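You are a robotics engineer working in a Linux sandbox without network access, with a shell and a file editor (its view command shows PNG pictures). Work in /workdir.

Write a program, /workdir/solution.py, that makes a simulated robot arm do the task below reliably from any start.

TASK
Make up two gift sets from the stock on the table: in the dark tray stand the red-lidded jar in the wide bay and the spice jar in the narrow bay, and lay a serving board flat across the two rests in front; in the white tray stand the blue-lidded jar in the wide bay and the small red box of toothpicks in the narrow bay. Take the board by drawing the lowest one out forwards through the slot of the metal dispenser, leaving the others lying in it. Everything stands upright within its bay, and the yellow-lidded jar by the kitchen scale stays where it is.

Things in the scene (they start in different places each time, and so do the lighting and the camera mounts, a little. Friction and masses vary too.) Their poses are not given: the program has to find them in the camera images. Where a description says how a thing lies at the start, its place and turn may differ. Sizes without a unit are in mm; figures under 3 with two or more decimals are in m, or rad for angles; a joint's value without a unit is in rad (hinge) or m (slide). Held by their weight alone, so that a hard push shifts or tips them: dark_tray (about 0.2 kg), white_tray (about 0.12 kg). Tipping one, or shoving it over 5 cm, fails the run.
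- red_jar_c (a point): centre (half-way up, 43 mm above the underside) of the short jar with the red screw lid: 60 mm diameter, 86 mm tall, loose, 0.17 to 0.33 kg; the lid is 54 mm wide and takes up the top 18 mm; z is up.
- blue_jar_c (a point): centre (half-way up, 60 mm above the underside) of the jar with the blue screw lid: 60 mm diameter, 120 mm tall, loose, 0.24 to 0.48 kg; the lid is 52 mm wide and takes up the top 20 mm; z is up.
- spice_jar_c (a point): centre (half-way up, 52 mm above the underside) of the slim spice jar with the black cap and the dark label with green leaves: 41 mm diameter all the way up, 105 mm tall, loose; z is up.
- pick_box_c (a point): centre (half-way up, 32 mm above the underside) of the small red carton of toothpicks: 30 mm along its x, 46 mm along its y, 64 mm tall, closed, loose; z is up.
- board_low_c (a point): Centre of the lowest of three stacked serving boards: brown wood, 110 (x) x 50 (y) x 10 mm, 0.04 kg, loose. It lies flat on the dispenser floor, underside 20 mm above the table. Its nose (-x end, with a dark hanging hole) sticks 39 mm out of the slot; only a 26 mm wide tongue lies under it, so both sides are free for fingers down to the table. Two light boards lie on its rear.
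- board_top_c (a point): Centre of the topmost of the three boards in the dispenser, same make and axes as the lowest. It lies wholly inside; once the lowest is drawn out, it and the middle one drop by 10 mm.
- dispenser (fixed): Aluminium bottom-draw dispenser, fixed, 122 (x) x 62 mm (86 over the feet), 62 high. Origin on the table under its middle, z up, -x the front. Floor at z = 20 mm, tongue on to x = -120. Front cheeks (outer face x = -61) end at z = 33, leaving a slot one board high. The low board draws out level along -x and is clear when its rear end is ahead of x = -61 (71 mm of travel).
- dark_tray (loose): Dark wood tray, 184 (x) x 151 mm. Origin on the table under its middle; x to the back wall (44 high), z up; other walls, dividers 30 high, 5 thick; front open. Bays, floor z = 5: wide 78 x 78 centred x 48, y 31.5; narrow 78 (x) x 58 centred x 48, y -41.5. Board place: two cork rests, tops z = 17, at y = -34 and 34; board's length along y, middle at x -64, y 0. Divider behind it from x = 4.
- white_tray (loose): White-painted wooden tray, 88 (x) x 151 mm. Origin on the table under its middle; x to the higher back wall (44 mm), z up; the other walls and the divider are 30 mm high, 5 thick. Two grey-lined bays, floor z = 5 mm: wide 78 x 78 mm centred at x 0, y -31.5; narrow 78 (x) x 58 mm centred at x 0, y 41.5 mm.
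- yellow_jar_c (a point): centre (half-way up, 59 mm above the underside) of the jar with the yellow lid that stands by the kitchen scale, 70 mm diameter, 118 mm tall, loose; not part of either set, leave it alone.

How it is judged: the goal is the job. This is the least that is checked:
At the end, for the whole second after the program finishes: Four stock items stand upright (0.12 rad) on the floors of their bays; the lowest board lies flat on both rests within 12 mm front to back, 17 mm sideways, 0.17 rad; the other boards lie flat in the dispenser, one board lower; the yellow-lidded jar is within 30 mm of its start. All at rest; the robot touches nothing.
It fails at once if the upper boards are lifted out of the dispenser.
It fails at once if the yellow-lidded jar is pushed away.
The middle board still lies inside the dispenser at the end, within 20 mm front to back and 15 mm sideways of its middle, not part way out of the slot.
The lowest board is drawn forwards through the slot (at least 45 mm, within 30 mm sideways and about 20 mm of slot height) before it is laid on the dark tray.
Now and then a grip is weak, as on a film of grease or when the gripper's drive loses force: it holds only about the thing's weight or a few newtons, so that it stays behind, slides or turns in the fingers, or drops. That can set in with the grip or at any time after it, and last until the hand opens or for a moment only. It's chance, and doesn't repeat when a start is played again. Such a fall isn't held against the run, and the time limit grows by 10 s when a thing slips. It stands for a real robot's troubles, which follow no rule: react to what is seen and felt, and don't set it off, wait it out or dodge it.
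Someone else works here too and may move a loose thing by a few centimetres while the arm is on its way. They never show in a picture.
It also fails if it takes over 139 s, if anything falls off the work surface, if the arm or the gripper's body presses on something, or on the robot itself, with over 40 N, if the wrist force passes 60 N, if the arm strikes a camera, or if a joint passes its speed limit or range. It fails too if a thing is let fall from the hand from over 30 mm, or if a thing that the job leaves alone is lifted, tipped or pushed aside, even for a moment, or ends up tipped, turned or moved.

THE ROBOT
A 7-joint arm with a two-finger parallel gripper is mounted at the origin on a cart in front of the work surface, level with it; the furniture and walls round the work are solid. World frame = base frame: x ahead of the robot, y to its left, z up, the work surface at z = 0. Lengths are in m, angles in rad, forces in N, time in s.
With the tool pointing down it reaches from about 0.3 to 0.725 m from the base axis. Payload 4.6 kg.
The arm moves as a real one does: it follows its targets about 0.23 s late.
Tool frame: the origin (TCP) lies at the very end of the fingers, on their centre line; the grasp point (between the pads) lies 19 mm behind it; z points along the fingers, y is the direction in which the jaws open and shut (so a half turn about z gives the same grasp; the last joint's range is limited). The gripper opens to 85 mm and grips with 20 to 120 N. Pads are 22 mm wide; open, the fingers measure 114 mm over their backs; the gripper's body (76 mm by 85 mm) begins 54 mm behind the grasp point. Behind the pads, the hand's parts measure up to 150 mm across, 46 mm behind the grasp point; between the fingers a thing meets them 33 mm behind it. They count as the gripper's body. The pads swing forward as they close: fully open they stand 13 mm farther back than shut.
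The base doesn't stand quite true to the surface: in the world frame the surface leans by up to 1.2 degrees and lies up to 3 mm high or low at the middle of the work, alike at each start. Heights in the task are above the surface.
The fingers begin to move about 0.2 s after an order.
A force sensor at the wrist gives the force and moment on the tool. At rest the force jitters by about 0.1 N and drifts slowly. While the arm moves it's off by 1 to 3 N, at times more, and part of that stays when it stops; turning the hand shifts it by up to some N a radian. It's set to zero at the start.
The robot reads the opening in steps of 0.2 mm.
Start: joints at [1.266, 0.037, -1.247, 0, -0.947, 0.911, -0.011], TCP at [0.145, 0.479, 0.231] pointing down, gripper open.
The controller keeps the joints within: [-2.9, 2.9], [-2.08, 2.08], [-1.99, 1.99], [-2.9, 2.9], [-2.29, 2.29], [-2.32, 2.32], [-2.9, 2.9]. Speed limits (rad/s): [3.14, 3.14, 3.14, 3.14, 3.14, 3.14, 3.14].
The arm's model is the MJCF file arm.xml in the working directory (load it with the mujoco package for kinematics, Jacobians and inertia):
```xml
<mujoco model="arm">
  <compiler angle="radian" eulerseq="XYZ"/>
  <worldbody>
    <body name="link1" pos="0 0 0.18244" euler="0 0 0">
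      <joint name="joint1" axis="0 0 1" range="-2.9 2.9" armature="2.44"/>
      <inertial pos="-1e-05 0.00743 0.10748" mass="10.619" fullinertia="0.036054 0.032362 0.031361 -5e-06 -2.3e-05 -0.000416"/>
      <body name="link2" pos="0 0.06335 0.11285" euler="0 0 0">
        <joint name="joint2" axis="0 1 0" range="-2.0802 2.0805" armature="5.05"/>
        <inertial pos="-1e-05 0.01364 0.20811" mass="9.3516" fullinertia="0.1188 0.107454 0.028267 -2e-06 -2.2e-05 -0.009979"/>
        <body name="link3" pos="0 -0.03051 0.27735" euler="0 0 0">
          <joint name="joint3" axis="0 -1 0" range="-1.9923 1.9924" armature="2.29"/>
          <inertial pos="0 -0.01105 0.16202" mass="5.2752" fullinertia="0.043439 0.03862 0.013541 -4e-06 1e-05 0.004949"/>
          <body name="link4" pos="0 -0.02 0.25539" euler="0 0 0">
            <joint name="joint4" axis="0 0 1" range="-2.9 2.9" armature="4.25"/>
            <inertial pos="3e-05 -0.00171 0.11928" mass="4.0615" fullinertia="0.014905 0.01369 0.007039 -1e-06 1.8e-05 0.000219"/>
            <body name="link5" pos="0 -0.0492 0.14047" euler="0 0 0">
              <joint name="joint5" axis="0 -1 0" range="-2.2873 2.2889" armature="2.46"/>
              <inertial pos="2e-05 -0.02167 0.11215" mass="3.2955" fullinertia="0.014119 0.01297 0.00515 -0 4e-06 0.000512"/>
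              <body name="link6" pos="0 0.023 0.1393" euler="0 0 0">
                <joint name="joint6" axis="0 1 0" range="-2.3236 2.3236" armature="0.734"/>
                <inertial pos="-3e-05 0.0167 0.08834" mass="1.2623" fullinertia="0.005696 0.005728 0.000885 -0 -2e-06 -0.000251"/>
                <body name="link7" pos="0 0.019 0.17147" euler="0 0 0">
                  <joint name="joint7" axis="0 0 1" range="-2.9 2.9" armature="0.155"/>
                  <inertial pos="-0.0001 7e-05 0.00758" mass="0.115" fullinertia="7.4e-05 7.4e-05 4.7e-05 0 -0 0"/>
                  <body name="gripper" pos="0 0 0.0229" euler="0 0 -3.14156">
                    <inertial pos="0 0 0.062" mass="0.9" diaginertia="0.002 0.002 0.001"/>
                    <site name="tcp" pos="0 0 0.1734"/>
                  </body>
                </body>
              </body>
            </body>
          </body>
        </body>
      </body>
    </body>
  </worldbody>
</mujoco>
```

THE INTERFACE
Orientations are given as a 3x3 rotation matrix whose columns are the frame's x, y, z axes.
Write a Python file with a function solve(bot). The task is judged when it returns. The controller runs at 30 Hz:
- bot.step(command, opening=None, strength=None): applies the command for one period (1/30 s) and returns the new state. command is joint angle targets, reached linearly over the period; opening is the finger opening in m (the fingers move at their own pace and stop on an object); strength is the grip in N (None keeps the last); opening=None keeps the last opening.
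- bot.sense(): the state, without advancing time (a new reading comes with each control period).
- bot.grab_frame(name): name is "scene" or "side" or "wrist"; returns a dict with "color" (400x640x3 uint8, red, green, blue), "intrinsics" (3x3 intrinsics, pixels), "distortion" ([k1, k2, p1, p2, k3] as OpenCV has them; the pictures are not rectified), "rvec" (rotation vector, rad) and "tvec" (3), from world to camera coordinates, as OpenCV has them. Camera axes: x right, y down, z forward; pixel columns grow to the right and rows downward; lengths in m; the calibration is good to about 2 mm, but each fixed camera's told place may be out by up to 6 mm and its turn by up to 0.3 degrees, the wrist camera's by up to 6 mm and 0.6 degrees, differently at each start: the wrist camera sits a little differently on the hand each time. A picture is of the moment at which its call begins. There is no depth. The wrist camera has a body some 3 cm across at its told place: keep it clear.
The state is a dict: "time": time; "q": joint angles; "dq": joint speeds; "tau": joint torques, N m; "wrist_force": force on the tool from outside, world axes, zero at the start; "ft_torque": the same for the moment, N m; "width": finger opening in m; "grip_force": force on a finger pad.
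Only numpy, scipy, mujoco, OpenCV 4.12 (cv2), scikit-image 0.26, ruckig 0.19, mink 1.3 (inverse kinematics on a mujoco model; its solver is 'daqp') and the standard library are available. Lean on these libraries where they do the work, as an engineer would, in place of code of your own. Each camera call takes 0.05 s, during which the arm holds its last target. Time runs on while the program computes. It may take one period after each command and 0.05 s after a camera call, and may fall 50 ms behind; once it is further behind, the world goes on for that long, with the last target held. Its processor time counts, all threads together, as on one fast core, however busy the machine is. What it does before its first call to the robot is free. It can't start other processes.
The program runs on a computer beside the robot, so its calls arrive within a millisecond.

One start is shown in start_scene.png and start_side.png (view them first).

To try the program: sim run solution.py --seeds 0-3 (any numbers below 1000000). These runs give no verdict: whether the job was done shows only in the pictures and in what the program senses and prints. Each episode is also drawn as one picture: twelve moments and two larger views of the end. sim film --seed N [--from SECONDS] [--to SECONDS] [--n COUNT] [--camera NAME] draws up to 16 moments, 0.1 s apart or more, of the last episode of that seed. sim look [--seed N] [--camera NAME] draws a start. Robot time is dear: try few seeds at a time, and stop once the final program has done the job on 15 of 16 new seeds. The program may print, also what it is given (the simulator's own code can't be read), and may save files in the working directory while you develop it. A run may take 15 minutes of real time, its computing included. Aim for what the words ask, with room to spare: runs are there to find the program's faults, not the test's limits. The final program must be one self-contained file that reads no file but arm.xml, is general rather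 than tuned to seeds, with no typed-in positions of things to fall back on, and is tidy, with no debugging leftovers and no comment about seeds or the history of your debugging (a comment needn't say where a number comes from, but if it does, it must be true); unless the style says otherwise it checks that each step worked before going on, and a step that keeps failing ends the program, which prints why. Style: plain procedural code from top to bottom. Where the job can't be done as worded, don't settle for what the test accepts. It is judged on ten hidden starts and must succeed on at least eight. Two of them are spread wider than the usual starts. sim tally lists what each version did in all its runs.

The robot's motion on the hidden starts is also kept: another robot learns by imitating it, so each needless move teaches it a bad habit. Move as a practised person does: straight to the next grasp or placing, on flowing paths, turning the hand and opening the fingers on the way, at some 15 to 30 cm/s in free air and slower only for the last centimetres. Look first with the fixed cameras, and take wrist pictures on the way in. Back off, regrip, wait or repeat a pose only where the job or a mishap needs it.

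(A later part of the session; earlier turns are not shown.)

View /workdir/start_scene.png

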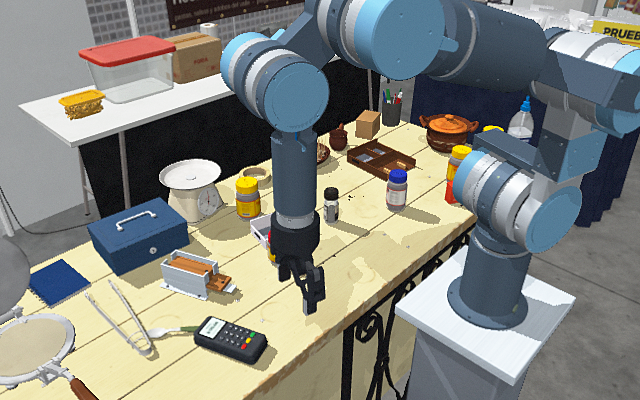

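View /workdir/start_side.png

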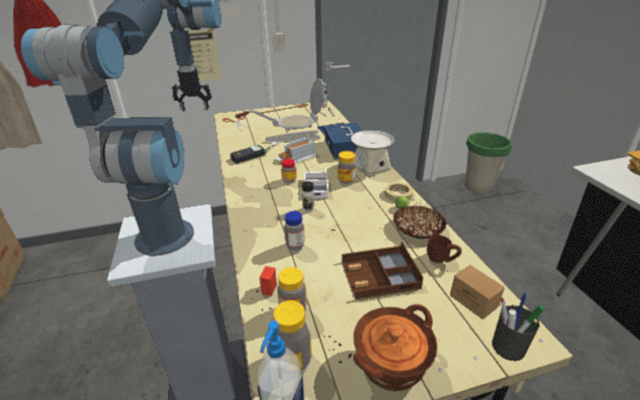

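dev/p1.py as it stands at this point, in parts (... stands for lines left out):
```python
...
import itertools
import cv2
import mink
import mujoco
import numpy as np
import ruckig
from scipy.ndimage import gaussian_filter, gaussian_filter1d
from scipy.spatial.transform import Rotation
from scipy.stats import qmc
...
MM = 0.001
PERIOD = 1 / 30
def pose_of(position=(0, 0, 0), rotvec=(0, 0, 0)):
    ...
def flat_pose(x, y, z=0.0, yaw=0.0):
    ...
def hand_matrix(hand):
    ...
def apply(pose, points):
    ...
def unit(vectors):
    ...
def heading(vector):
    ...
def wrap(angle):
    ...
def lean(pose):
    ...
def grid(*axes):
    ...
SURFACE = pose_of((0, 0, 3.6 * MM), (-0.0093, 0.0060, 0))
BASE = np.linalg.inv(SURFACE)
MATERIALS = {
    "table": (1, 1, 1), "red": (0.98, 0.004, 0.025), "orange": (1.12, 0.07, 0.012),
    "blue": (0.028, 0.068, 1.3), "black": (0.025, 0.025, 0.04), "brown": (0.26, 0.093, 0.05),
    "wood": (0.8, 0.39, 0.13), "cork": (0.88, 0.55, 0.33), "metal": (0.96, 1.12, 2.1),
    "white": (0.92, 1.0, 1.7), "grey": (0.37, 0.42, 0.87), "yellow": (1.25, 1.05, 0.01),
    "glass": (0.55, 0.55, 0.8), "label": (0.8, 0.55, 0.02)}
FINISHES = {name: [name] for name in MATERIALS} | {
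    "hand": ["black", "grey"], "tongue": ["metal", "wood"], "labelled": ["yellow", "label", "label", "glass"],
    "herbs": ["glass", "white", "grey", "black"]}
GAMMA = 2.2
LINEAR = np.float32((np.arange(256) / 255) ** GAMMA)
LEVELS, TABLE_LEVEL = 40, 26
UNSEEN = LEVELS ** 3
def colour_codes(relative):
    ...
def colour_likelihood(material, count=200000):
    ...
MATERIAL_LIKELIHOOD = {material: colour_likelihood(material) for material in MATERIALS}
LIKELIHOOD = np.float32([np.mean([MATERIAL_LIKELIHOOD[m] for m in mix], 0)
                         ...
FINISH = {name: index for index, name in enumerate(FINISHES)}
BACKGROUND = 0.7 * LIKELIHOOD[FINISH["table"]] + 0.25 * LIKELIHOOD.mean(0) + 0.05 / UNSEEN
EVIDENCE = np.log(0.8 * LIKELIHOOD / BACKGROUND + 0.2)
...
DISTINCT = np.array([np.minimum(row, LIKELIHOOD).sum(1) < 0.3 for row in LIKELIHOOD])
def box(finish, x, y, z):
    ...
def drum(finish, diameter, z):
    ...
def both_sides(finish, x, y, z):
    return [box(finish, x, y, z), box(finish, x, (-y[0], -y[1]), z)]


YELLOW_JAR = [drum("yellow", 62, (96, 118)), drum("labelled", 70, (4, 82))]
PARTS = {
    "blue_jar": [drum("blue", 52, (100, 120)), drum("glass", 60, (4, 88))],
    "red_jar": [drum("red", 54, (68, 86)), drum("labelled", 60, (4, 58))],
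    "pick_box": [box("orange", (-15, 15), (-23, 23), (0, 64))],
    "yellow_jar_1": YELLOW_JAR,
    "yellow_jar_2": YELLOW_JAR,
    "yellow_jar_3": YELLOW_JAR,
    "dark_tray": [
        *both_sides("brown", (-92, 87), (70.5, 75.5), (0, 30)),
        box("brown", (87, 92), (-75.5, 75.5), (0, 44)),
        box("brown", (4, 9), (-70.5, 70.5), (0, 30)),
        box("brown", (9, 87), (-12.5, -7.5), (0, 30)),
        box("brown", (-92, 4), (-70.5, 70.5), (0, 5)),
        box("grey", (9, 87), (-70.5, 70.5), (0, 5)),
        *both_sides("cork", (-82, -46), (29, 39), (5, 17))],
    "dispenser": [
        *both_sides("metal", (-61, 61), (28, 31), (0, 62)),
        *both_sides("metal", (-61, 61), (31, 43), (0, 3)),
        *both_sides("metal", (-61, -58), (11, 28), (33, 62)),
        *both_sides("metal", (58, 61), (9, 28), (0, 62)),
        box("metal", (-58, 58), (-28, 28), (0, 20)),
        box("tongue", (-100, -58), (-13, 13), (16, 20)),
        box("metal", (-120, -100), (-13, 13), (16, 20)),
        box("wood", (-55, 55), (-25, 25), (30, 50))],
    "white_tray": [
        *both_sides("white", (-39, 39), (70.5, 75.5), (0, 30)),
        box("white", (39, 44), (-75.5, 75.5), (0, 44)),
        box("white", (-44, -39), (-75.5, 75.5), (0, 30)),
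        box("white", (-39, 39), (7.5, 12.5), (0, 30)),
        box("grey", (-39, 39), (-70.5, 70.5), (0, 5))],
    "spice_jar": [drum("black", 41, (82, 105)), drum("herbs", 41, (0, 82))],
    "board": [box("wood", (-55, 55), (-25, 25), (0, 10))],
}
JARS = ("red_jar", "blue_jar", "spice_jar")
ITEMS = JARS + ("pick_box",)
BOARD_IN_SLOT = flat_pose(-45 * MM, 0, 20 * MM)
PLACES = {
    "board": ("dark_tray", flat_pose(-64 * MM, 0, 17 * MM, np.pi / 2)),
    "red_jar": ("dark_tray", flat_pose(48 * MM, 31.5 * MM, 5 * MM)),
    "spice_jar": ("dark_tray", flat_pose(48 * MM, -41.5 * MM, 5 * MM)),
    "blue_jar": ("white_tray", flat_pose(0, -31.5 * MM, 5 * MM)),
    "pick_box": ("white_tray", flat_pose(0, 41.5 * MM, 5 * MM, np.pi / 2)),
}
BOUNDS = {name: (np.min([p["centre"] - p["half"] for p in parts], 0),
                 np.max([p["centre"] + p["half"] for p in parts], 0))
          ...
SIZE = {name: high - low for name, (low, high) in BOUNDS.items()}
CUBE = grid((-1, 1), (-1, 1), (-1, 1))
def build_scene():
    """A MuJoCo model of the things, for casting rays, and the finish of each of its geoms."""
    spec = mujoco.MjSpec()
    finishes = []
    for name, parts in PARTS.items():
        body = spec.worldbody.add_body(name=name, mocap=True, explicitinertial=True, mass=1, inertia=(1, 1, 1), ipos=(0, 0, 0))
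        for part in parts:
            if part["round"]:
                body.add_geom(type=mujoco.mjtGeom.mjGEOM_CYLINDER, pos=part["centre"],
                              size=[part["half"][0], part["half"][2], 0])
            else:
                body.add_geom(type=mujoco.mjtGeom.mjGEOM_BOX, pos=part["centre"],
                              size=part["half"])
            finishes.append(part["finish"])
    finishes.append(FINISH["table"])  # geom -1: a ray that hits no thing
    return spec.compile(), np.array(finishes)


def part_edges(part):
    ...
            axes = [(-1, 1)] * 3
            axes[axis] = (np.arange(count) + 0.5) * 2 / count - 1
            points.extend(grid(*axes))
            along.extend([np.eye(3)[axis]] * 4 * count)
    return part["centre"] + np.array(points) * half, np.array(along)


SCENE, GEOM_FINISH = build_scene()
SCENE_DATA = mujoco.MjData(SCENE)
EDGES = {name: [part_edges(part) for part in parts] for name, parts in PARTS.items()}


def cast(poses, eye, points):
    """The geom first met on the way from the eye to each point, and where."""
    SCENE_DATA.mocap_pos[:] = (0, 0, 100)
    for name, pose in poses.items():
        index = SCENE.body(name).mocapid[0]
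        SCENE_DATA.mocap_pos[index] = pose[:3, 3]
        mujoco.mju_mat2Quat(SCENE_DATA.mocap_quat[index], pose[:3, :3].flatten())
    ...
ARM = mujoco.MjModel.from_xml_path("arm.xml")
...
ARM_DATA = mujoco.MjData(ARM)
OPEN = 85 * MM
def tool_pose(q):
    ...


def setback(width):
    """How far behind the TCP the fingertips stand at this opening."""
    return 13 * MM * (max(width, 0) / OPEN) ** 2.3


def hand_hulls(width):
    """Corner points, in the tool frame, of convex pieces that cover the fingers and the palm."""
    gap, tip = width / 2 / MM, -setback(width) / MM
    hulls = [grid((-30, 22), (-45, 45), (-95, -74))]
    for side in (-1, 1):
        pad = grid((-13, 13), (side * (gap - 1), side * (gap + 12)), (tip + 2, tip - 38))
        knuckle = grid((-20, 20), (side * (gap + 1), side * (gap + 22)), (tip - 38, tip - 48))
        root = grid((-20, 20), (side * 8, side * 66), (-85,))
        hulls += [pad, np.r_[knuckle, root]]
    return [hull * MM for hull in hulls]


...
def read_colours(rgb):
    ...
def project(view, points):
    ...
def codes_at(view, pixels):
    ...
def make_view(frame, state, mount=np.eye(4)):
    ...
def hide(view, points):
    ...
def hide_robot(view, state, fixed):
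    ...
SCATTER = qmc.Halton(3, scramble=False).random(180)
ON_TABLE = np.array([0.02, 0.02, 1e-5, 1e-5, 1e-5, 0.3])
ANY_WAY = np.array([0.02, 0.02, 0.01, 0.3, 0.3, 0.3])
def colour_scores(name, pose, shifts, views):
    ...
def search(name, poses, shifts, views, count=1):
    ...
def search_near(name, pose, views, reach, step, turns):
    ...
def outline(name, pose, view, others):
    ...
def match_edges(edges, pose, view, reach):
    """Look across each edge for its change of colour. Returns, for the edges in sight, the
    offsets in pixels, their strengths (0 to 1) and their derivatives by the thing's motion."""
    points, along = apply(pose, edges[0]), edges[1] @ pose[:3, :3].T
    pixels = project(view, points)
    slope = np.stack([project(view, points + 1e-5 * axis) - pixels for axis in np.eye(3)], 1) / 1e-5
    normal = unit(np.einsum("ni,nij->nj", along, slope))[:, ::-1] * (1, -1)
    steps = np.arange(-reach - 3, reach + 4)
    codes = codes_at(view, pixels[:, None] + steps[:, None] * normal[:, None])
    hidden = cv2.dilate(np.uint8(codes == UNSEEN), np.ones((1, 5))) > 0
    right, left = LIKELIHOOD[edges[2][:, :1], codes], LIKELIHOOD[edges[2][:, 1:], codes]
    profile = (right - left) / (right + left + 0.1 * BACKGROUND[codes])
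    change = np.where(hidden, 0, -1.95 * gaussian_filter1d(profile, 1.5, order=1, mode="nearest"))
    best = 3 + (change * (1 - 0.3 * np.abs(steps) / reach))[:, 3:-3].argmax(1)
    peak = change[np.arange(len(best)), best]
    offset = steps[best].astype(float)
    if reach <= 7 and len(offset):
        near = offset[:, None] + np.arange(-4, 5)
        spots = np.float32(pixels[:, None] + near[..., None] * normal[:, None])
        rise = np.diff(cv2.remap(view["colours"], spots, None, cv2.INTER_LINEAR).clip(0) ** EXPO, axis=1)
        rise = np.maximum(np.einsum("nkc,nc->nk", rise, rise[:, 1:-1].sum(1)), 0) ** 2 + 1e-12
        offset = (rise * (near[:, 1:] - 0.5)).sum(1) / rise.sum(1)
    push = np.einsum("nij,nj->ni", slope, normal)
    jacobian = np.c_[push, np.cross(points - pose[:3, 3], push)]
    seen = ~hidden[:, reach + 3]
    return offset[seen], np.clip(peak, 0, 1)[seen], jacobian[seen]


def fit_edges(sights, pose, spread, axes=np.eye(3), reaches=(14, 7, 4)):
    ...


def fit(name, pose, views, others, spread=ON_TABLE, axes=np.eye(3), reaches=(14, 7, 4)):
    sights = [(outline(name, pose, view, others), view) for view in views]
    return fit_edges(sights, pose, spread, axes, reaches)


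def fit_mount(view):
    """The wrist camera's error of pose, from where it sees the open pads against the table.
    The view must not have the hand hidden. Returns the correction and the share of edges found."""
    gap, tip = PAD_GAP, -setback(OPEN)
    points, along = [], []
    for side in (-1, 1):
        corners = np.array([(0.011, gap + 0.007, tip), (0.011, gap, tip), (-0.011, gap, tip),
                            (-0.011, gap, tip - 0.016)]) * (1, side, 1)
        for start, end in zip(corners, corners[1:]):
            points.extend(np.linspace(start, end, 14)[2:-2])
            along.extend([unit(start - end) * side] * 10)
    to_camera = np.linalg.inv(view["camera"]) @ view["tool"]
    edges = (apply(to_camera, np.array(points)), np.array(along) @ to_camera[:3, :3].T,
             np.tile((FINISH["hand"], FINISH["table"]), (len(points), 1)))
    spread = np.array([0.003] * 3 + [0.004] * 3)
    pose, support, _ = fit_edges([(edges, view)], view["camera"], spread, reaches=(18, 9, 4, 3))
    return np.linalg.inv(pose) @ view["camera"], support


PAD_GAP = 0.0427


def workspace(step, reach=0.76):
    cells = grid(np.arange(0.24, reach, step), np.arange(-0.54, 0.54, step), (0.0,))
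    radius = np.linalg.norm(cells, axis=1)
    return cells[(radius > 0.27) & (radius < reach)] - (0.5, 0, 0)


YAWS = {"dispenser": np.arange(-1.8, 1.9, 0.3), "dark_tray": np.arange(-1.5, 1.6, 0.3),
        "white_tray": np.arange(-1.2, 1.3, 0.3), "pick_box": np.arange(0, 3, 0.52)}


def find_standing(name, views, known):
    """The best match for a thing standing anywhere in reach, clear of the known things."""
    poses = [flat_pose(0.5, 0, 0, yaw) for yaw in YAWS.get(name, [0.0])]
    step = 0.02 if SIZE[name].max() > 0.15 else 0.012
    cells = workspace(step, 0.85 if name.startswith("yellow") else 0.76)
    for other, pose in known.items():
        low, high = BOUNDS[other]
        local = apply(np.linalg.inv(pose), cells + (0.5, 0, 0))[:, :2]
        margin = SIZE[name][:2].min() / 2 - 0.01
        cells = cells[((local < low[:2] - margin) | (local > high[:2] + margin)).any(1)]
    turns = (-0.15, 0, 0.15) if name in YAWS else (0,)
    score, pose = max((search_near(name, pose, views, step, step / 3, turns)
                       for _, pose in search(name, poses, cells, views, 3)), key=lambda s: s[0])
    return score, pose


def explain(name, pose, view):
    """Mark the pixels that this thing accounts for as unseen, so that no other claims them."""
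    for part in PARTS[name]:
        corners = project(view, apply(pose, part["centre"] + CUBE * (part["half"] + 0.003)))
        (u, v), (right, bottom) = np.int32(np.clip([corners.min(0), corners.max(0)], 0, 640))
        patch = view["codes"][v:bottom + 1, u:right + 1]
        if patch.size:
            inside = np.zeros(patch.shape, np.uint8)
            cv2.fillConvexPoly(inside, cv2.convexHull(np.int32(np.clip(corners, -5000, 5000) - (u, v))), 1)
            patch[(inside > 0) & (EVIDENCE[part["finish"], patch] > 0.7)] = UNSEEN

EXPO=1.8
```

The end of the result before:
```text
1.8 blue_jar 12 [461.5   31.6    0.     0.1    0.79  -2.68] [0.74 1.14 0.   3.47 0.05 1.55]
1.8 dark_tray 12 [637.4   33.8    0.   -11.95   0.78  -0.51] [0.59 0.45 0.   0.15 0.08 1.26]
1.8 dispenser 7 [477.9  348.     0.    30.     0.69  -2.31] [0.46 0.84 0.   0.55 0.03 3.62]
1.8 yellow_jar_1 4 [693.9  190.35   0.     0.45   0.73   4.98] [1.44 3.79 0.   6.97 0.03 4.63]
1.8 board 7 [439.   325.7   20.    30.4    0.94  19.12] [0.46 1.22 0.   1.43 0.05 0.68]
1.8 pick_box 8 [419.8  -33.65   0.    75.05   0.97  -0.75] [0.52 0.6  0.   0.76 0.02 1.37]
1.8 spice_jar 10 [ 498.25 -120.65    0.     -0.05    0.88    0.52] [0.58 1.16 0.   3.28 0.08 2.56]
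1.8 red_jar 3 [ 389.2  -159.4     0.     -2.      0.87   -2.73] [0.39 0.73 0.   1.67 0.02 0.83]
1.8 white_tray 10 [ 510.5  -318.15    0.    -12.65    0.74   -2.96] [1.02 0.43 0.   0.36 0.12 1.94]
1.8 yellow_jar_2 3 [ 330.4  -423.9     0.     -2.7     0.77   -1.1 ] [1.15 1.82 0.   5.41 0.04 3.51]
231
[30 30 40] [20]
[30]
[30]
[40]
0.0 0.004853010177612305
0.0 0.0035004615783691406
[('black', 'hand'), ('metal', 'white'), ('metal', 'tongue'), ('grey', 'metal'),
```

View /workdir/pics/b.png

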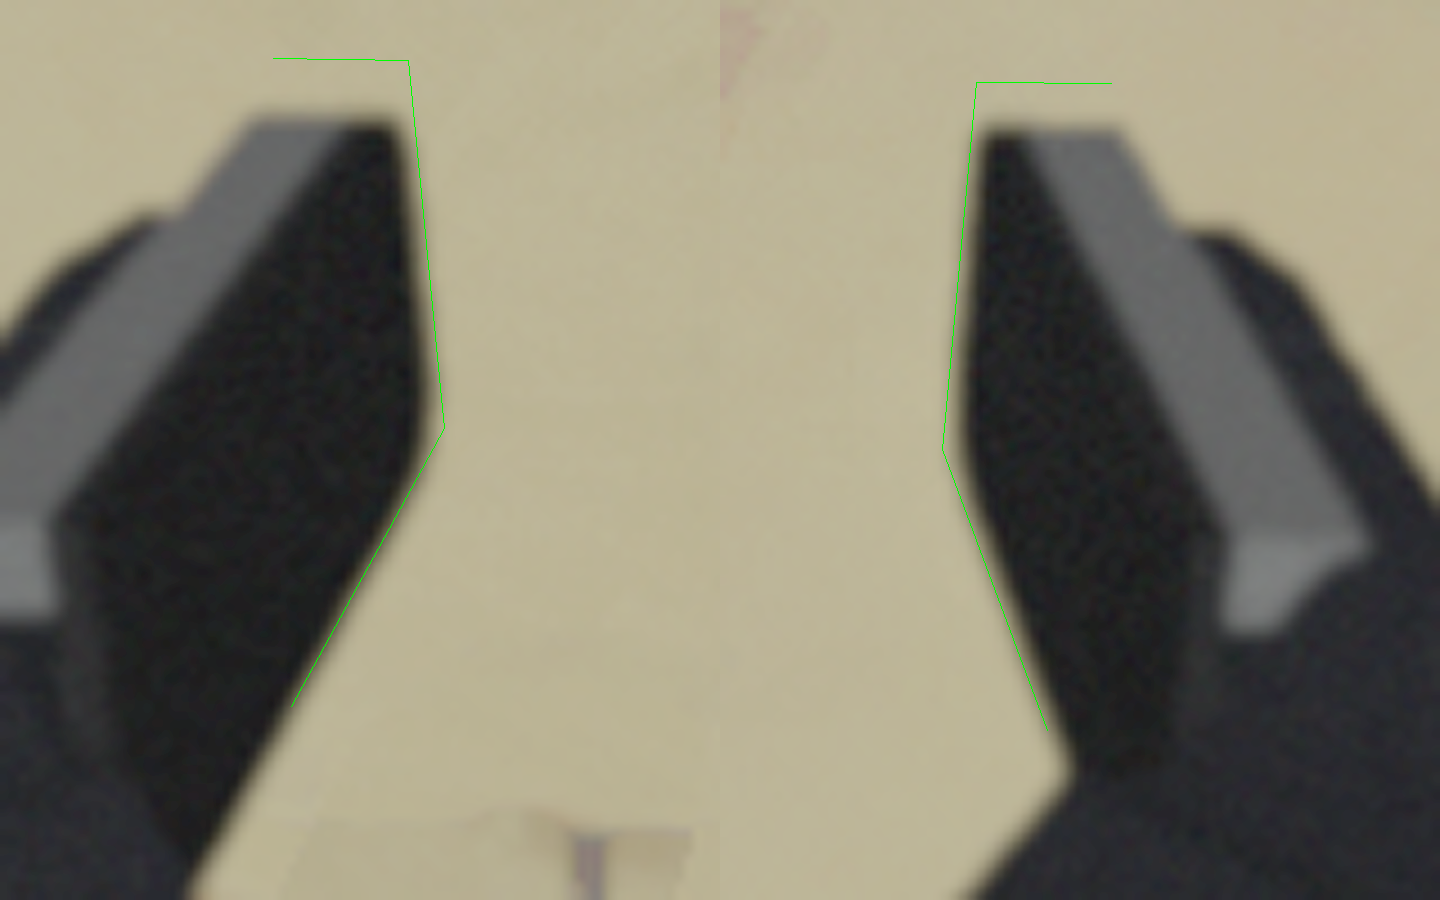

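```bash
cd /workdir; python - <<'E'
s=open('dev/p1.py').read()
def sub(a,b,new):
    global s
    i=s.index(a);j=s.index(b,i) if b else len(s);s=s[:i]+new+s[j:]
s=s.replace('''        body = spec.worldbody.add_body(name=name, mocap=True, explicitinertial=True, mass=1, inertia=(1, 1, 1), ipos=(0, 0, 0))
''','''        # mj_multiRay misses geoms unless the inertial frame is the body's own.
        body = spec.worldbody.add_body(name=name, mocap=True, explicitinertial=True, mass=1,
                                       inertia=(1, 1, 1), ipos=(0, 0, 0))
''')
sub("        near = offset[:, None]","    push =",'''        near = offset[:, None] + np.arange(-4, 5)
        spots = np.float32(pixels[:, None] + near[..., None] * normal[:, None])
        # The power offsets the way in which blur lets bright areas spread into dark ones.
        rise = np.diff(cv2.remap(view["colours"], spots, None, cv2.INTER_LINEAR).clip(0) ** 1.8,
                       axis=1)
        rise = np.maximum(np.einsum("nkc,nc->nk", rise, rise[:, 1:-1].sum(1)), 0) ** 2 + 1e-12
        offset = (rise * (near[:, 1:] - 0.5)).sum(1) / rise.sum(1)
''')
s=s.replace('''    hulls = [grid((-30, 22), (-45, 45), (-95, -74))]''','''    hulls = [grid((-30, 9), (-45, 45), (-95, -74))]''')
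s=s.replace("pad = grid((-13, 13),","pad = grid((-13, 11),").replace("knuckle = grid((-20, 20),","knuckle = grid((-20, 17),").replace("root = grid((-20, 20), (side * 8, side * 66), (-85,))","root = grid((-20, 20), (side * 10, side * 68), (-85,))")
s=s.replace('''    "yellow_jar_3": YELLOW_JAR,
''','').replace('''    "board": [box("wood"''','''    "yellow_jar_3": YELLOW_JAR,
    "board": [box("wood"''')
s=s.replace("ITEMS = JARS + (\"pick_box\",)\n","ITEMS = JARS + (\"pick_box\",)\nTRAYS = (\"dark_tray\", \"white_tray\")\n")
sub("def fit_mount",None,'''def fit_mount(view):
    """The correction to the wrist camera's told pose, from where it sees the open pads against
    the table, and the share of the pads' edges that were found."""
    corners = np.array([(8.3, 50, -13), (8.3, 42.9, -13), (-11, 42.9, -13), (-11, 42.9, -29)]) * MM
    points, along = [], []
    for side in (-1, 1):
        for start, end in itertools.pairwise(corners * (1, side, 1)):
            points.extend(np.linspace(start, end, 16)[3:-3])
            along.extend([unit(start - end) * side] * 10)
    to_camera = np.linalg.inv(view["camera"]) @ view["tool"]
    edges = (apply(to_camera, np.array(points)), np.array(along) @ to_camera[:3, :3].T,
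             np.tile((FINISH["hand"], FINISH["table"]), (len(points), 1)))
    spread = np.array([0.004, 0.004, 0.004, 0.003, 0.003, 0.01])
    pose, support, _ = fit_edges([(edges, view)], view["camera"], spread, view["camera"][:3, :3],
                                 (18, 9, 4, 3))
    return np.linalg.inv(pose) @ view["camera"], support


def explain(name, pose, view):
    """Mark the pixels that this thing accounts for as unseen, so that no other claims them."""
    for part in PARTS[name]:
        corners = project(view, apply(pose, part["centre"] + CUBE * (part["half"] + 3 * MM)))
        corners = np.int32(np.clip(corners, -5000, 5000))
        (left, top), (right, bottom) = np.maximum([corners.min(0), corners.max(0) + 1], 0)
        patch = view["codes"][top:bottom, left:right]
        if patch.size:
            inside = np.zeros(patch.shape, np.uint8)
            cv2.fillConvexPoly(inside, cv2.convexHull(corners - (left, top)), 1)
            patch[(inside > 0) & (EVIDENCE[part["finish"], patch] > 0.7)] = UNSEEN


def table_cells(step, reach):
    cells = grid(np.arange(0.24, reach, step), np.arange(-0.54, 0.54, step), (0.0,))
    radius = np.linalg.norm(cells, axis=1)
    return cells[(radius > 0.27) & (radius < reach)]


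def find_standing(name, views, known):
    """The best match for a thing standing anywhere in reach, clear of the known things. Trays
    and the dispenser have their fronts to the robot's side of the table."""
    yaws = {"dispenser": np.arange(-1.8, 1.9, 0.3), "dark_tray": np.arange(-1.5, 1.6, 0.3),
            "white_tray": np.arange(-1.2, 1.3, 0.3), "pick_box": np.arange(0, 3, 0.52)}
    step = 0.02 if SIZE[name].max() > 0.15 else 0.012
    cells = table_cells(step, 0.85 if name.startswith("yellow") else 0.77)
    middle = cells.mean(0)
    margin = SIZE[name][:2].min() / 2 - 0.015
    for other, pose in known.items():
        low, high = BOUNDS[other]
        local = apply(np.linalg.inv(pose), cells)[:, :2]
        cells = cells[((local < low[:2] - margin) | (local > high[:2] + margin)).any(1)]
    poses = [flat_pose(*middle, yaw) for yaw in yaws.get(name, [0.0])]
    turns = (-0.15, 0, 0.15) if name in yaws else (0,)
    return max((search_near(name, pose, views, step, step / 3, turns)
                for _, pose in search(name, poses, cells - middle, views, 3)),
               key=lambda match: match[0])


def postures(name):
    """Ways in which a fallen thing may lie or lean, each with its lowest point at z = 0."""
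    if name == "board":
        angles = grid(np.arange(0, 6.2, 0.39), (0.3,), (0,)).tolist()
        angles += grid(np.arange(0, 3.1, 0.26), (0,), (0,)).tolist()
    else:
        rolls = (0, np.pi / 2) if name == "pick_box" else (0,)
        angles = grid(np.arange(0, 6.2, 0.524), (0.45, 1.0, np.pi / 2), rolls).tolist()
        angles += grid(np.arange(0, 3, 0.52) if name == "pick_box" else (0,), (0,), (0,)).tolist()
    for turn in Rotation.from_euler("ZYZ", angles):
        pose = pose_of(rotvec=turn.as_rotvec())
        pose[:2, 3] = -pose[:2, 2] * SIZE[name][2] / 2
        pose[2, 3] = -underside(name, pose)
        yield pose


def underside(name, pose):
    return apply(pose, SKIN[name])[:, 2].min()


def find_fallen(name, views, others, near):
    """The best match for a thing in any posture, on the table or on a tray, as (score, pose)."""
    cells = table_cells(0.015, 0.8)
    cells = cells[np.linalg.norm(cells[:, :2] - near[:2], axis=1) < 0.3] - (*near[:2], 0)
    poses = [flat_pose(*near[:2]) @ pose for pose in postures(name)]
    matches = []
    for _, rough in search(name, poses[::2] + poses[-1:], cells, views, 2):
        centre = apply(rough, np.array([0, 0, SIZE[name][2] / 2])) - (*near[:2], 0)
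        span = np.arange(-0.024, 0.025, 0.008)
        shifts = grid(span + centre[0], span + centre[1], (0, 0.015, 0.03))
        ranked = sorted((search(name, [pose], shifts, views)[0] for pose in poses),
                        key=lambda match: -match[0])
        for _, pose in ranked[:4]:
            for reaches in ((20, 14), (10, 7, 4)):
                pose, support, _ = fit(name, pose, views, others, ANY_WAY, reaches=reaches)
            score = colour_scores(name, pose, np.zeros((1, 3)), views)[0]
            matches.append((score * (0.5 + np.nan_to_num(support)), pose))
    return max(matches, key=lambda match: match[0])
''')
s=s.replace('''EDGES = {name: [part_edges(part) for part in parts] for name, parts in PARTS.items()}
''','''EDGES = {name: [part_edges(part) for part in parts] for name, parts in PARTS.items()}
SKIN = {name: thin_out(np.concatenate([points for points, _ in edges]))
        for name, edges in EDGES.items()}
''').replace('''SCENE, GEOM_FINISH =''','''def thin_out(points):
    return points[np.unique(np.round(points / 0.012), axis=0, return_index=True)[1]]


SCENE, GEOM_FINISH =''')
s=s.replace('''def hand_hulls(width):''','''def hand_columns(width):
    """The hand as upright columns in the tool frame: the middles of their lower ends, and radii."""
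    gap, tip = width / 2 / MM, -setback(width) / MM
    columns = [(0, 0, -52, 20), (74, 10, -122, 22), (0, 0, -170, 55)]
    for side in (-1, 1):
        columns += [(0, side * (gap + 6), tip, 12), (0, side * (gap + 10), tip - 36, 20),
                    (0, side * 55, -63, 20), (0, side * 6, -72, 38)]
    columns = np.array(columns) * MM
    return columns[:, :3], columns[:, 3]


def hand_hulls(width):''')
open('dev/p1.py','w').write(s)
E
cat > dev/p2.py <<'E'


# ---------------------------------------------------------------- keeping track

robot = {}  # the bot, its last state, the planned motion and the wrist camera's correction
poses = {}  # where each thing is believed to be
seen = {}  # when each thing was last confirmed by the wrist camera, and where the TCP then was
riders = {}  # things that move with another: the board in its dispenser, placed things in trays
held = {}  # the thing in the hand: name, pose in the tool frame, opening, how far it has slipped

GOOD_FIT = 0.6


def now():
    return robot["state"]["time"]


def look(camera):
    state = robot["bot"].sense()
    frame = robot["bot"].grab_frame(camera)
    if camera == "wrist" and state["width"] > OPEN - MM and len(robot["mounts"]) < 7:
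        mount, support = fit_mount(make_view(frame, state))
        if support > 0.8:
            robot["mounts"].append([*mount[:3, 3], *cv2.Rodrigues(mount[:3, :3])[0].ravel()])
            robot["mount"] = pose_of(*np.median(robot["mounts"], 0).reshape(2, 3))
    view = make_view(frame, state, robot["mount"] if camera == "wrist" else np.eye(4))
    hide_robot(view, state, camera != "wrist")
    return view


def set_pose(name, pose):
    for rider, carrier in riders.items():
        if carrier == name and rider in poses:
            poses[rider] = pose @ np.linalg.inv(poses[name]) @ poses[rider]
    poses[name] = pose


def survey():
    """Find, with the fixed cameras, each thing that the wrist camera has not confirmed."""
    views = [look("scene"), look("side")]
    for view, earlier in zip(views, robot.setdefault("first_views", views)):
        view["codes"] = np.where(view["codes"] == UNSEEN, earlier["codes"], view["codes"])
    views = [dict(view, codes=view["codes"].copy()) for view in views]
    known = {name: poses[name] for name in poses if name in seen}
    for name, view in itertools.product(known, views):
        explain(name, known[name], view)
    for name in PARTS:
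        if name in known or name == "board":
            continue
        score, pose = find_standing(name, views, known)
        if score < 0.5 and name.startswith("yellow"):
            poses.pop(name, None)
            continue
        set_pose(name, pose)
        known[name] = pose
        for view in views:
            explain(name, pose, view)
    poses.setdefault("board", poses["dispenser"] @ BOARD_IN_SLOT)


def share_in_sight(name, view):
    points = apply(poses[name], SKIN[name])
    return np.mean(codes_at(view, project(view, points)) != UNSEEN)


def track(name, view, search_around):
    """Refit a thing to a wrist picture, looking around for it if it is not where it was."""
    pose, spread = poses[name], ON_TABLE
    if riders.get(name) == "dispenser":
        spread = ON_TABLE * (1, 1, 1, 1, 1, 0.02)
    pose, support, doubt = fit(name, pose, [view], poses, spread)
    if not support > 0.75 and search_around:
        turns = (0,) if PARTS[name][0]["round"] or name in riders else (-0.3, -0.15, 0, 0.15, 0.3)
        moved = search_near(name, poses[name], [view], 0.056, 0.007, turns)[1]
        second = fit(name, moved, [view], poses, spread)
        if second[1] > np.nan_to_num(support) + 0.05:
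            pose, support, doubt = second
    if support > GOOD_FIT and doubt[:2].max() < 1.5 * MM:
        set_pose(name, pose)
        seen[name] = (now(), view["tool"][:3, 3])


def track_held(view):
    """Refit the held thing, which can slide between the pads and turn about the jaws' axis."""
    name, tool = held["name"], view["tool"]
    spread = np.array([0.01, 0.001, 0.02, 0.01, 0.2, 0.01])
    expected = tool @ held["pose"]
    best = fit(name, expected, [view], poses, spread, tool[:3, :3])
    if not best[1] > 0.7:
        slides = [pose_of((x, 0, z)) for x, z in ((0, 0.012), (0, 0.024), (0.015, 0))]
        turns = [pose_of((0, 0, -0.012), (0, angle, 0)) @ pose_of((0, 0, 0.012))
                 for angle in (-0.6, -0.25, 0.25)]
        for guess in [poses[name]] + [tool @ slip @ held["pose"] for slip in slides + turns]:
            other = fit(name, guess, [view], poses, spread, tool[:3, :3])
            if other[1] > np.nan_to_num(best[1]) + 0.1:
                best = other
    poses[name] = expected
    if best[1] > 0.5:
        shift = np.linalg.norm(apply(best[0], SKIN[name]) - apply(expected, SKIN[name]), axis=1)
        if shift.mean() > 3.5 * MM:
            held.update(pose=np.linalg.inv(tool) @ best[0], slip=held["slip"] + shift.mean())
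            poses[name] = best[0]


def watch(targets):
    """Take a wrist picture and update the held thing, the targets and all else in sight."""
    view = look("wrist")
    if held:
        track_held(view)
    for name in list(poses):
        if name == held.get("name") or name not in targets and (
                name in riders or name == "dispenser" and name in seen):
            continue
        share = share_in_sight(name, view)
        if share > (0.3 if name in targets else 0.6):
            track(name, view, name in targets or share > 0.9 and name not in seen)


# ---------------------------------------------------------------- clearance

def obstacles(skip):
    points = np.concatenate([apply(pose, SKIN[name]) for name, pose in poses.items()
                             if name not in skip])
    return points[points[:, 2] > 0.012]


def column_gaps(hands, columns, points):
    """For each hand pose, column and point: the level gap between the column and the point, and
    how far the column's lower end is above the point."""
    ends, radii = columns
    ends = np.array([apply(hand_matrix(hand), ends) for hand in hands])
    ends[..., 2] -= radii * np.abs(np.sin(hands[:, 4:]))
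    low, high = ends.min((0, 1))[:2] - 0.09, ends.max((0, 1))[:2] + 0.09
    points = points[((points[:, :2] > low) & (points[:, :2] < high)).all(1)]
    dx, dy, dz = (np.float32(ends[..., i, None]) - np.float32(points[:, i]) for i in range(3))
    return np.sqrt(dx * dx + dy * dy) - np.float32(radii)[:, None], dz


def safe_heights(hands, opening):
    """The TCP heights at which the hand and its load pass over everything near these poses."""
    ends, radii = hand_columns(opening)
    if held:
        size = SIZE[held["name"]]
        spare = (size[:2] - size[:2].min()) / 2
        load = np.unique(grid((-1, 0, 1), (-1, 0, 1), (0, 1)) * (*spare, size[2]), axis=0)
        ends = np.r_[ends, apply(held["pose"], load)]
        radii = np.r_[radii, [size[:2].min() * 0.6] * len(load)]
    gap, above = column_gaps(hands, (ends, radii), obstacles([held.get("name")]))
    over_things = hands[:, 2] + np.where(gap < 0.018, 0.014 - above, -1).max((1, 2), initial=-1)
    lowest = np.array([apply(hand_matrix(hand), ends)[:, 2].min() for hand in hands])
    return np.maximum(over_things, hands[:, 2] - lowest + (0.025 if held else 0.04))


def choose(hands, near, opening, name, extra=0.0):
    """The hand pose with the best mix of room around it and little turning, and its cost."""
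    hands = np.array(hands)
    azimuth = np.arctan2(hands[:, 1], hands[:, 0])
    hands[:, 3] = azimuth + wrap(hands[:, 3] - azimuth)
    gap, above = column_gaps(hands, hand_columns(opening), obstacles([name]))
    room = np.where(above < 0.005, gap, 1).min((1, 2), initial=1)
    twist = np.abs(hands[:, 3] - azimuth)
    cost = (np.abs(hands[:, 3] - near[3]) + 0.3 * twist + 20 * np.maximum(twist - 2.3, 0) + extra
            + 60 * np.maximum(0.02 - room, 0) + 400 * np.maximum(0.005 - room, 0))
    for i in np.flatnonzero(np.abs(hands[:, 4]) > 0.2):
        cost[i] += 0 if reachable(hands[i]) else 30
    return hands[cost.argmin()], cost.min()


# ---------------------------------------------------------------- moving

IK = mink.Configuration(ARM)
IK_TOOL = mink.FrameTask("tcp", "site", position_cost=1.0, orientation_cost=0.5, lm_damping=1e-4)
IK_POSTURE = mink.PostureTask(ARM, 0.002 * np.array([0, 1, 1, 3, 1, 1, 0]))
IK_LIMITS = [mink.ConfigurationLimit(ARM, min_distance_from_limits=0.08)]
LEAD = 0.12  # the targets run this far ahead of the plan, to make up for part of the arm's lag
FLAT, UP = [0, 1, 3, 4], [2]
ACCELERATION = np.array([0.7, 0.7, 0.9, 3.5, 2.0])
JERK = np.array([5.0, 5.0, 7.0, 25.0, 12.0])
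PICTURE_INTERVAL = 0.3


def solve_joints(hand, q, rounds=3):
    IK.update(q)
    IK_TOOL.set_target(mink.SE3.from_matrix(hand_matrix(hand)))
    for _ in range(rounds):
        step = mink.solve_ik(IK, [IK_TOOL, IK_POSTURE], 1.0, "daqp", 1e-6, limits=IK_LIMITS)
        IK.integrate_inplace(step * min(1, 0.4 / (np.abs(step).max() + 1e-9)), 1.0)
    return IK.q.copy()


def reachable(hand):
    """Whether the arm can hold this tilted pose, and the same 8 cm higher."""
    q = IK_POSTURE.target_q.copy()
    q[0] = heading(hand)
    q[6] = q[0] - hand[3]
    for pose in (hand + (0, 0, 0.08, 0, 0), hand):
        q = solve_joints(pose, q, 10)
        if np.abs(tool_pose(q) - hand_matrix(pose)).max() > 2 * MM:
            return False
    return True


def hold_still():
    """Drop the planned motion and take the hand's present pose as the plan."""
    tool = tool_pose(robot["state"]["q"])
    yaw = heading(tool[:, 1]) + np.pi / 2
    azimuth = heading(tool[:, 3])
    tilt = np.arctan2(-tool[:2, 2] @ (np.cos(yaw), np.sin(yaw)), -tool[2, 2])
    robot["motion"] = np.zeros((3, 5))
    robot["motion"][0] = *tool[:3, 3], azimuth + wrap(yaw - azimuth), tilt
    robot["clock"] = now()


def plan(axes, goal, speed):
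    """A smooth trajectory of these axes from the planned motion to the goal, or to a stop."""
    task = ruckig.InputParameter(len(axes))
    motion = np.where(np.abs(robot["motion"]) < 1e-7, 0, robot["motion"])[:, axes]
    task.current_position, task.current_velocity, task.current_acceleration = motion
    task.max_velocity, task.max_acceleration, task.max_jerk = (
        speed[axes], ACCELERATION[axes], JERK[axes])
    task.synchronization = ruckig.Synchronization.Phase
    if goal is None:
        task.control_interface = ruckig.ControlInterface.Velocity
    else:
        task.target_position = np.where(np.abs(goal[axes] - motion[0]) < 1e-7, motion[0], goal[axes])
    trajectory = ruckig.Trajectory(len(axes))
    try:
        ruckig.Ruckig(len(axes)).calculate(task, trajectory)
    except ruckig.RuckigError:
        task.synchronization = ruckig.Synchronization.No
        ruckig.Ruckig(len(axes)).calculate(task, trajectory)
    return trajectory


def advance(flat, up, lead=LEAD):
    """Follow the two trajectories for one period, plus the time spent since the last."""
    elapsed = min(robot["bot"].sense()["time"] - robot["clock"], 0.07) + PERIOD
    robot["motion"][:, FLAT] = flat.at_time(elapsed)
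    robot["motion"][:, UP] = up.at_time(elapsed)
    change = solve_joints(robot["motion"][0] + lead * robot["motion"][1], robot["q"]) - robot["q"]
    robot["q"] = robot["q"] + change * min(1, 2.8 * elapsed / (np.abs(change).max() + 1e-9))
    robot["state"] = robot["bot"].step(robot["q"], robot["opening"], robot["strength"])
    robot["clock"] = now()


def wait(seconds, until=lambda: False):
    """Let the planned motion come to rest for at most this long."""
    end = now() + seconds
    while now() < end and not until():
        advance(plan(FLAT, None, np.ones(5)), plan(UP, None, np.ones(5)))


def dropped():
    return bool(held) and robot["state"]["width"] < held["width"] - 0.014


def travel(aim, targets=(), opening=None, level=False):
    """Move up, over what is in the way and down to the goal aim(previous goal), in one flowing
    path, or level and straight. Wrist pictures renew the goal, and the hand goes down only once
    they have confirmed the targets from nearby. Returns what went wrong, if anything."""
    goal = aim(robot["motion"][0])
    span = np.abs(goal - robot["motion"][0])[:2] + 1e-6
    cruise = (0.12 if level else 0.28) * span.max() / np.hypot(*span)
    speed = np.array([cruise, cruise, 0.22, 1.5, 0.9])
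    start, force = now(), robot["state"]["wrist_force"]
    next_picture, hovering = start + 0.25, 0
    crossing = descending = False
    while now() < start + 12:
        hand, velocity, _ = robot["motion"]
        distance = np.linalg.norm((goal - hand)[:2])
        way = np.linspace(hand, goal, 2 + int(distance / 0.03 + abs(goal[3] - hand[3]) / 0.3))
        needed = safe_heights(way, max(robot["state"]["width"], opening or 0))
        gate = max(needed[-1], goal[2])
        climb = 0.15 * max(velocity[2], 0) + np.linspace(0, 0.45 * distance, len(way))
        clear = (hand[2] + climb + (0.012 if crossing else 0) >= needed).all()
        above_goal = distance < 0.008 and np.abs(goal - hand)[3:].max() < 0.1
        crossing = level or clear or above_goal
        flat = plan(FLAT, goal if crossing else None, speed)
        if crossing and opening:
            robot["opening"] = opening

        to_gate = max(hand[2] - gate, 0) / 0.2 + 0.06
        miss = np.abs(np.array(flat.at_time(to_gate)[0]) - goal[FLAT])
        aligned = (miss < np.array([0.004, 0.004, 0.06, 0.06]) * (2 if descending else 1)).all()
        confirmed = all(name in seen and seen[name][0] > start
                        and np.linalg.norm(seen[name][1][:2] - goal[:2]) < 0.1 for name in targets)
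        descending = level or aligned and confirmed
        height = goal.copy()
        if not descending:
            height[2] = max(needed.max() + 0.003, gate + min(0.04, 0.015 + 0.4 * distance))
        speed[2] = 0.08 if held and descending and hand[2] < goal[2] + 0.04 else 0.22
        up = plan(UP, height, speed)
        if descending and max(up.duration, flat.duration) < 0.06:
            advance(flat, up)
            return None

        picture_due = now() >= next_picture and (
            level or not descending or hand[2] > gate - 0.01)
        advance(flat, up, LEAD + 0.025 * picture_due)
        if np.linalg.norm(robot["state"]["wrist_force"] - force) > (20 if level else 12):
            hold_still()
            landed = held and descending and not level and hand[2] < goal[2] + 0.012
            return None if landed else "the hand met something"
        if dropped():
            return "it slipped out of the fingers"
        if picture_due:
            next_picture = now() + PICTURE_INTERVAL
            watch(targets)
            goal = aim(goal)
            hovering += aligned and not confirmed
            if hovering > 4:
                return "the wrist camera does not find the " + " and the ".join(targets)
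    return "the hand did not arrive"


def rise(height):
    """Go straight up to at least this height, levelling the hand once it is clear."""
    goal = robot["motion"][0].copy()
    goal[:2] += 0.2 * robot["motion"][1, :2]
    goal[2], goal[4] = max(goal[2], height), 0
    speed = np.array([0.2, 0.2, 0.22, 1.5, 0.9])
    while True:
        clear = robot["motion"][0, 2] > goal[2] - 0.05
        flat, up = plan(FLAT, goal if clear else None, speed), plan(UP, goal, speed)
        advance(flat, up)
        if clear and max(flat.duration, up.duration) < PERIOD:
            return


# ---------------------------------------------------------------- grasping and placing

GRASP_DEPTH = {"red_jar": 0.036, "blue_jar": 0.042, "spice_jar": 0.038, "pick_box": 0.028}
SET_DOWN_GAP = 1.0 * MM


def in_slot():
    return riders.get("board") == "dispenser"


def width_across(name, yaw):
    """The thing's size between jaws at this yaw."""
    if name in JARS:
        return SIZE[name][0]
    return SIZE[name][np.abs((np.sin(yaw), -np.cos(yaw)) @ poses[name][:2, :3]).argmax()]


def grasp_opening(name):
    return 0.07 if name in ("pick_box", "spice_jar") else OPEN


def grasps(name):
    """The hand poses from which the thing can be taken as it lies."""
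    pose, height = poses[name], SIZE[name][2]
    if name == "board":
        axis = pose[:3, 0]
        if in_slot():
            tip = apply(pose, np.array([-0.042, 0, -0.005]))
            return [(*tip[:2], tip[2] - setback(0.05), heading(poses["dispenser"][:, 0]), 0)]
        tip = apply(pose, np.array([0, 0, 0.002]))
        return [(*tip[:2], tip[2] - setback(0.05), heading(side * axis), -side * np.arcsin(axis[2]))
                for side in (-1, 1)]
    if lean(pose) < 0.2:
        tip = apply(pose, np.array([0, 0, height - GRASP_DEPTH[name]]))
        yaws = (np.arange(24) * np.pi / 12 if name in JARS
                else heading(pose[:, 0]) + np.arange(4) * np.pi / 2)
        return [(*tip[:2], tip[2] - setback(width_across(name, yaw)), yaw, 0) for yaw in yaws]
    # A fallen thing is taken by its top with the hand half-way between it and the vertical.
    axis, slant = pose[:3, 2], lean(pose) / 2
    along = np.array([*-np.sin(slant) * unit(axis[:2]), -np.cos(slant)])
    tip = apply(pose, np.array([0, 0, height - 0.014])) + 0.019 * along
    tip -= along * max(0.012 - tip[2], 0) / np.cos(slant)
    return [(*tip, heading(side * axis), side * slant) for side in (-1, 1)]


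def best_grasp(name, near):
    return choose(grasps(name), near, grasp_opening(name), name)


def release_opening():
    return min(held["width"] + 0.022, OPEN)


def best_setting(place, near, any_yaw=False):
    """The hand pose that stands the held thing upright just above the place."""
    name, in_hand = held["name"], held["pose"]
    tilt = -np.arctan2(in_hand[0, 2], -in_hand[2, 2])
    upright = hand_matrix((0, 0, 0, 0, tilt)) @ in_hand
    if name in JARS or any_yaw:
        yaws, extra = near[3] + np.arange(24) * np.pi / 12, 0.0
    else:
        quarters = np.arange(0, 4, 2 if name == "board" else 1)
        yaws = heading(place[:, 0]) - heading(upright[:, 0]) + quarters * np.pi / 2
        extra = 1.5 * (quarters % 2)  # the carton fits its bay crosswise too, but more tightly
    target = place[:3, 3] + (0, 0, SET_DOWN_GAP)
    hands = [(*target - apply(flat_pose(0, 0, 0, yaw), upright[:3, 3]), yaw, tilt) for yaw in yaws]
    return choose(hands, near, release_opening(), name, extra)[0]


def place_of(name):
    tray, place = PLACES[name]
    return poses[tray] @ place


def is_in_place(name):
    x, y, z = apply(np.linalg.inv(poses[PLACES[name][0]]), poses[name][:3, 3]) - PLACES[name][1][:3, 3]
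    if name == "board":
        turn = np.abs(poses[name][:3, 0] @ place_of(name)[:3, 1])
        return abs(x) < 0.008 and abs(y) < 0.012 and abs(z) < 0.008 and turn < 0.1 and lean(poses[name]) < 0.12
    return max(abs(x), abs(y)) < 0.018 and abs(z) < 0.012 and lean(poses[name]) < 0.15


def close_on(name):
    """Grip the thing. Returns what went wrong, if anything."""
    robot["opening"] = 0.0
    robot["strength"] = 80.0 if lean(poses[name]) > 0.2 else 35.0
    wait(PERIOD)
    if "surveyed_twice" not in robot:
        # The arm now stands elsewhere, so the fixed cameras see what it hid at first.
        robot["surveyed_twice"] = True
        survey()
    wait(1.2, lambda: robot["state"]["grip_force"] > 0.6 * robot["strength"])
    width = robot["state"]["width"]
    if abs(width - width_across(name, robot["motion"][0, 3])) > 0.011:
        return "the fingers did not close on it"
    in_hand = np.linalg.inv(tool_pose(robot["state"]["q"])) @ poses[name]
    if name not in JARS:
        # The pads turn a flat-sided thing square to themselves.
        side = in_hand[:3, np.abs(in_hand[1, :3]).argmax()]
        in_hand[:3, :3] = pose_of(rotvec=np.cross(side, (0, np.sign(side[1]), 0)))[:3, :3] @ in_hand[:3, :3]
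    in_hand[1, 3] = 0
    held.update(name=name, pose=in_hand, width=width, slip=0.0)
    return None


def let_go():
    name, width = held["name"], robot["state"]["width"]
    poses[name] = tool_pose(robot["state"]["q"]) @ held["pose"]
    robot["opening"] = release_opening()
    held.clear()
    wait(0.8, lambda: robot["state"]["width"] > min(width + 0.01, OPEN - MM))


def draw_board():
    """Pull the board level out of the slot until its rear end is clear of the cheeks."""
    dispenser = poses["dispenser"]
    height = robot["motion"][0, 2] + 0.5 * MM

    def aim(goal):
        middle = apply(np.linalg.inv(dispenser) @ hand_matrix(goal), held["pose"][:3, 3])
        shift = dispenser[:3, :3] @ (-0.128 - middle[0], -middle[1], 0)
        return np.array([*goal[:2] + shift[:2], height, *goal[3:]])

    trouble = travel(aim, level=True)
    if not trouble:
        del riders["board"]
    return trouble


def move(name):
    """Take one thing to its place. Returns what went wrong, if anything."""
    targets = ("dispenser", name) if name == "board" and in_slot() else (name,)
    trouble = travel(lambda near: best_grasp(name, near)[0], targets, grasp_opening(name))
    trouble = trouble or close_on(name)
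    if not trouble and name == "board" and in_slot():
        trouble = draw_board()
    trouble = trouble or travel(lambda near: best_setting(place_of(name), near), PLACES[name][:1])
    if trouble:
        return trouble
    let_go()
    pose, support, _ = fit(name, poses[name], [look("wrist")], poses, ANY_WAY)
    if not support > 0.4:
        return "it is not seen in its place"
    poses[name] = pose
    if not is_in_place(name):
        return "it does not stand in its place"
    riders[name] = PLACES[name][0]
    return None


def next_thing():
    """The board first; then the item that starts the shortest round and is easy to get at."""
    left = [name for name in PLACES if riders.get(name) not in TRAYS]
    if not left or "board" in left:
        return left[0] if left else None
    hand = robot["motion"][0]
    effort = {name: 0.08 * best_grasp(name, hand)[1] for name in left}

    def cost(order):
        stops = [hand[:2]] + [p[:2, 3] for name in order for p in (poses[name], place_of(name))]
        cramped = sum(PLACES[a][0] == PLACES[b][0] and SIZE[a][2] > SIZE[b][2]
                      for a, b in itertools.combinations(order, 2))
        return np.linalg.norm(np.diff(stops, axis=0), axis=1).sum() + 0.15 * cramped + effort[order[0]]

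    return min(itertools.permutations(left), key=cost)[0]


def solve(bot):
    state = bot.sense()
    robot.update(bot=bot, state=state, q=state["q"], opening=OPEN, strength=35.0,
                 mount=np.eye(4), mounts=[])
    riders["board"] = "dispenser"
    IK_POSTURE.set_target(state["q"])
    hold_still()
    survey()
    while name := next_thing():
        trouble = move(name)
        if trouble:
            print(f"{name}: {trouble}")
            wait(1)
            return
    rise(robot["motion"][0, 2] + 0.07)
E
cat dev/p1.py dev/p2.py > solution.py
cat > dev/rec.py <<'E'
import pickle,os,time,traceback
import numpy as np
G={'__name__':'sol'}
exec(compile(open('/workdir/solution.py').read(),'solution.py','exec'),G)
LOG=[];FR=[];EV=[]
def snap(): return dict(poses={k:v.copy() for k,v in G['poses'].items()},held=dict(G['held']),mount=G['robot'].get('mount'))
def wrap(n,show):
    f=G[n]
    def g(*a,**k):
        t=G['robot']['state']['time'];r=f(*a,**k)
        if FR and n in('watch','survey','move'):FR[-1]['after']=snap()
        if show:EV.append('%s%s %.2f-%.2f %s'%(n,[x for x in a if isinstance(x,(str,tuple))],t,G['robot']['state']['time'],r if isinstance(r,str) else ''))
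        return r
    G[n]=g
for n in('watch','survey'):wrap(n,False)
for n in('move','travel','close_on','recover'):
    if n in G:wrap(n,True)
class B:
    def __init__(s,b):s.b=b
    def sense(s):return s.b.sense()
    def step(s,q,o=None,st=None):
        if HOOK: q,o,st=HOOK(q,o,st)
        r=s.b.step(q,o,st);LOG.append((np.array(q),o,r,G['robot']['motion'].copy()));return r
    def grab_frame(s,n):
        st=s.b.sense();f=s.b.grab_frame(n);FR.append(dict(f,name=n,state=st,before=snap()));return f
HOOK=None
def solve(bot):
    try: G['solve'](B(bot))
    except Exception: print(traceback.format_exc()[-900:])
    finally:
        f=FR[0];key='%04d'%(abs(f['tvec'][0])*1e7%1e4)
        pickle.dump((FR,LOG,EV,snap()),open('/workdir/data/run_%s.pkl'%key,'wb'));print('key',key)
        if os.path.exists('/workdir/dev/verbose'):print('\n'.join(EV))
E
touch dev/verbose; time sim run dev/rec.py --seeds 2
```

```text
seed 2: ran (3.35 s, 0.43 s of it while the program computed)
  peaks (forces smoothed over 0.04 s; joint_speed as a share of its limit): {'wrist_N': 1.42, 'joint_speed': 0.19}
  printed:
    solution.py", line 491, in fit
        return fit_edges(sights, pose, spread, axes, reaches)
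      File "solution.py", line 473, in fit_edges
        offset, strength, jacobian = map(np.concatenate, zip(
                                                         ~~~^
            *(match_edges(edges, pose, view, reach) for edges, view in sights)))
            ^^^^^^^^^^^^^^^^^^^^^^^^^^^^^^^^^^^^^^^^^^^^^^^^^^^^^^^^^^^^^^^^^^^
      File "solution.py", line 474, in <genexpr>
        *(match_edges(edges, pose, view, reach) for edges, view in sights)))
          ~~~~~~~~~~~^^^^^^^^^^^^^^^^^^^^^^^^^^
      File "solution.py", line 444, in match_edges
        hidden = cv2.dilate(np.uint8(codes == UNSEEN), np.ones((1, 5))) > 0
                 ~~~~~~~~~~^^^^^^^^^^^^^^^^^^^^^^^^^^^^^^^^^^^^^^^^^^^^
    cv2.error: OpenCV(4.12.0) /io/opencv/modules/imgproc/src/morph.dispatch.cpp:1037: error: (-215:Assertion failed) !src.empty() in function 'dilate'
    
    
    key 1308
seed 2 drawn, picture: /workdir/pics/film_24_2.png
1 run

real	0m14.282s
user	0m0.029s
sys	0m0.004s
```

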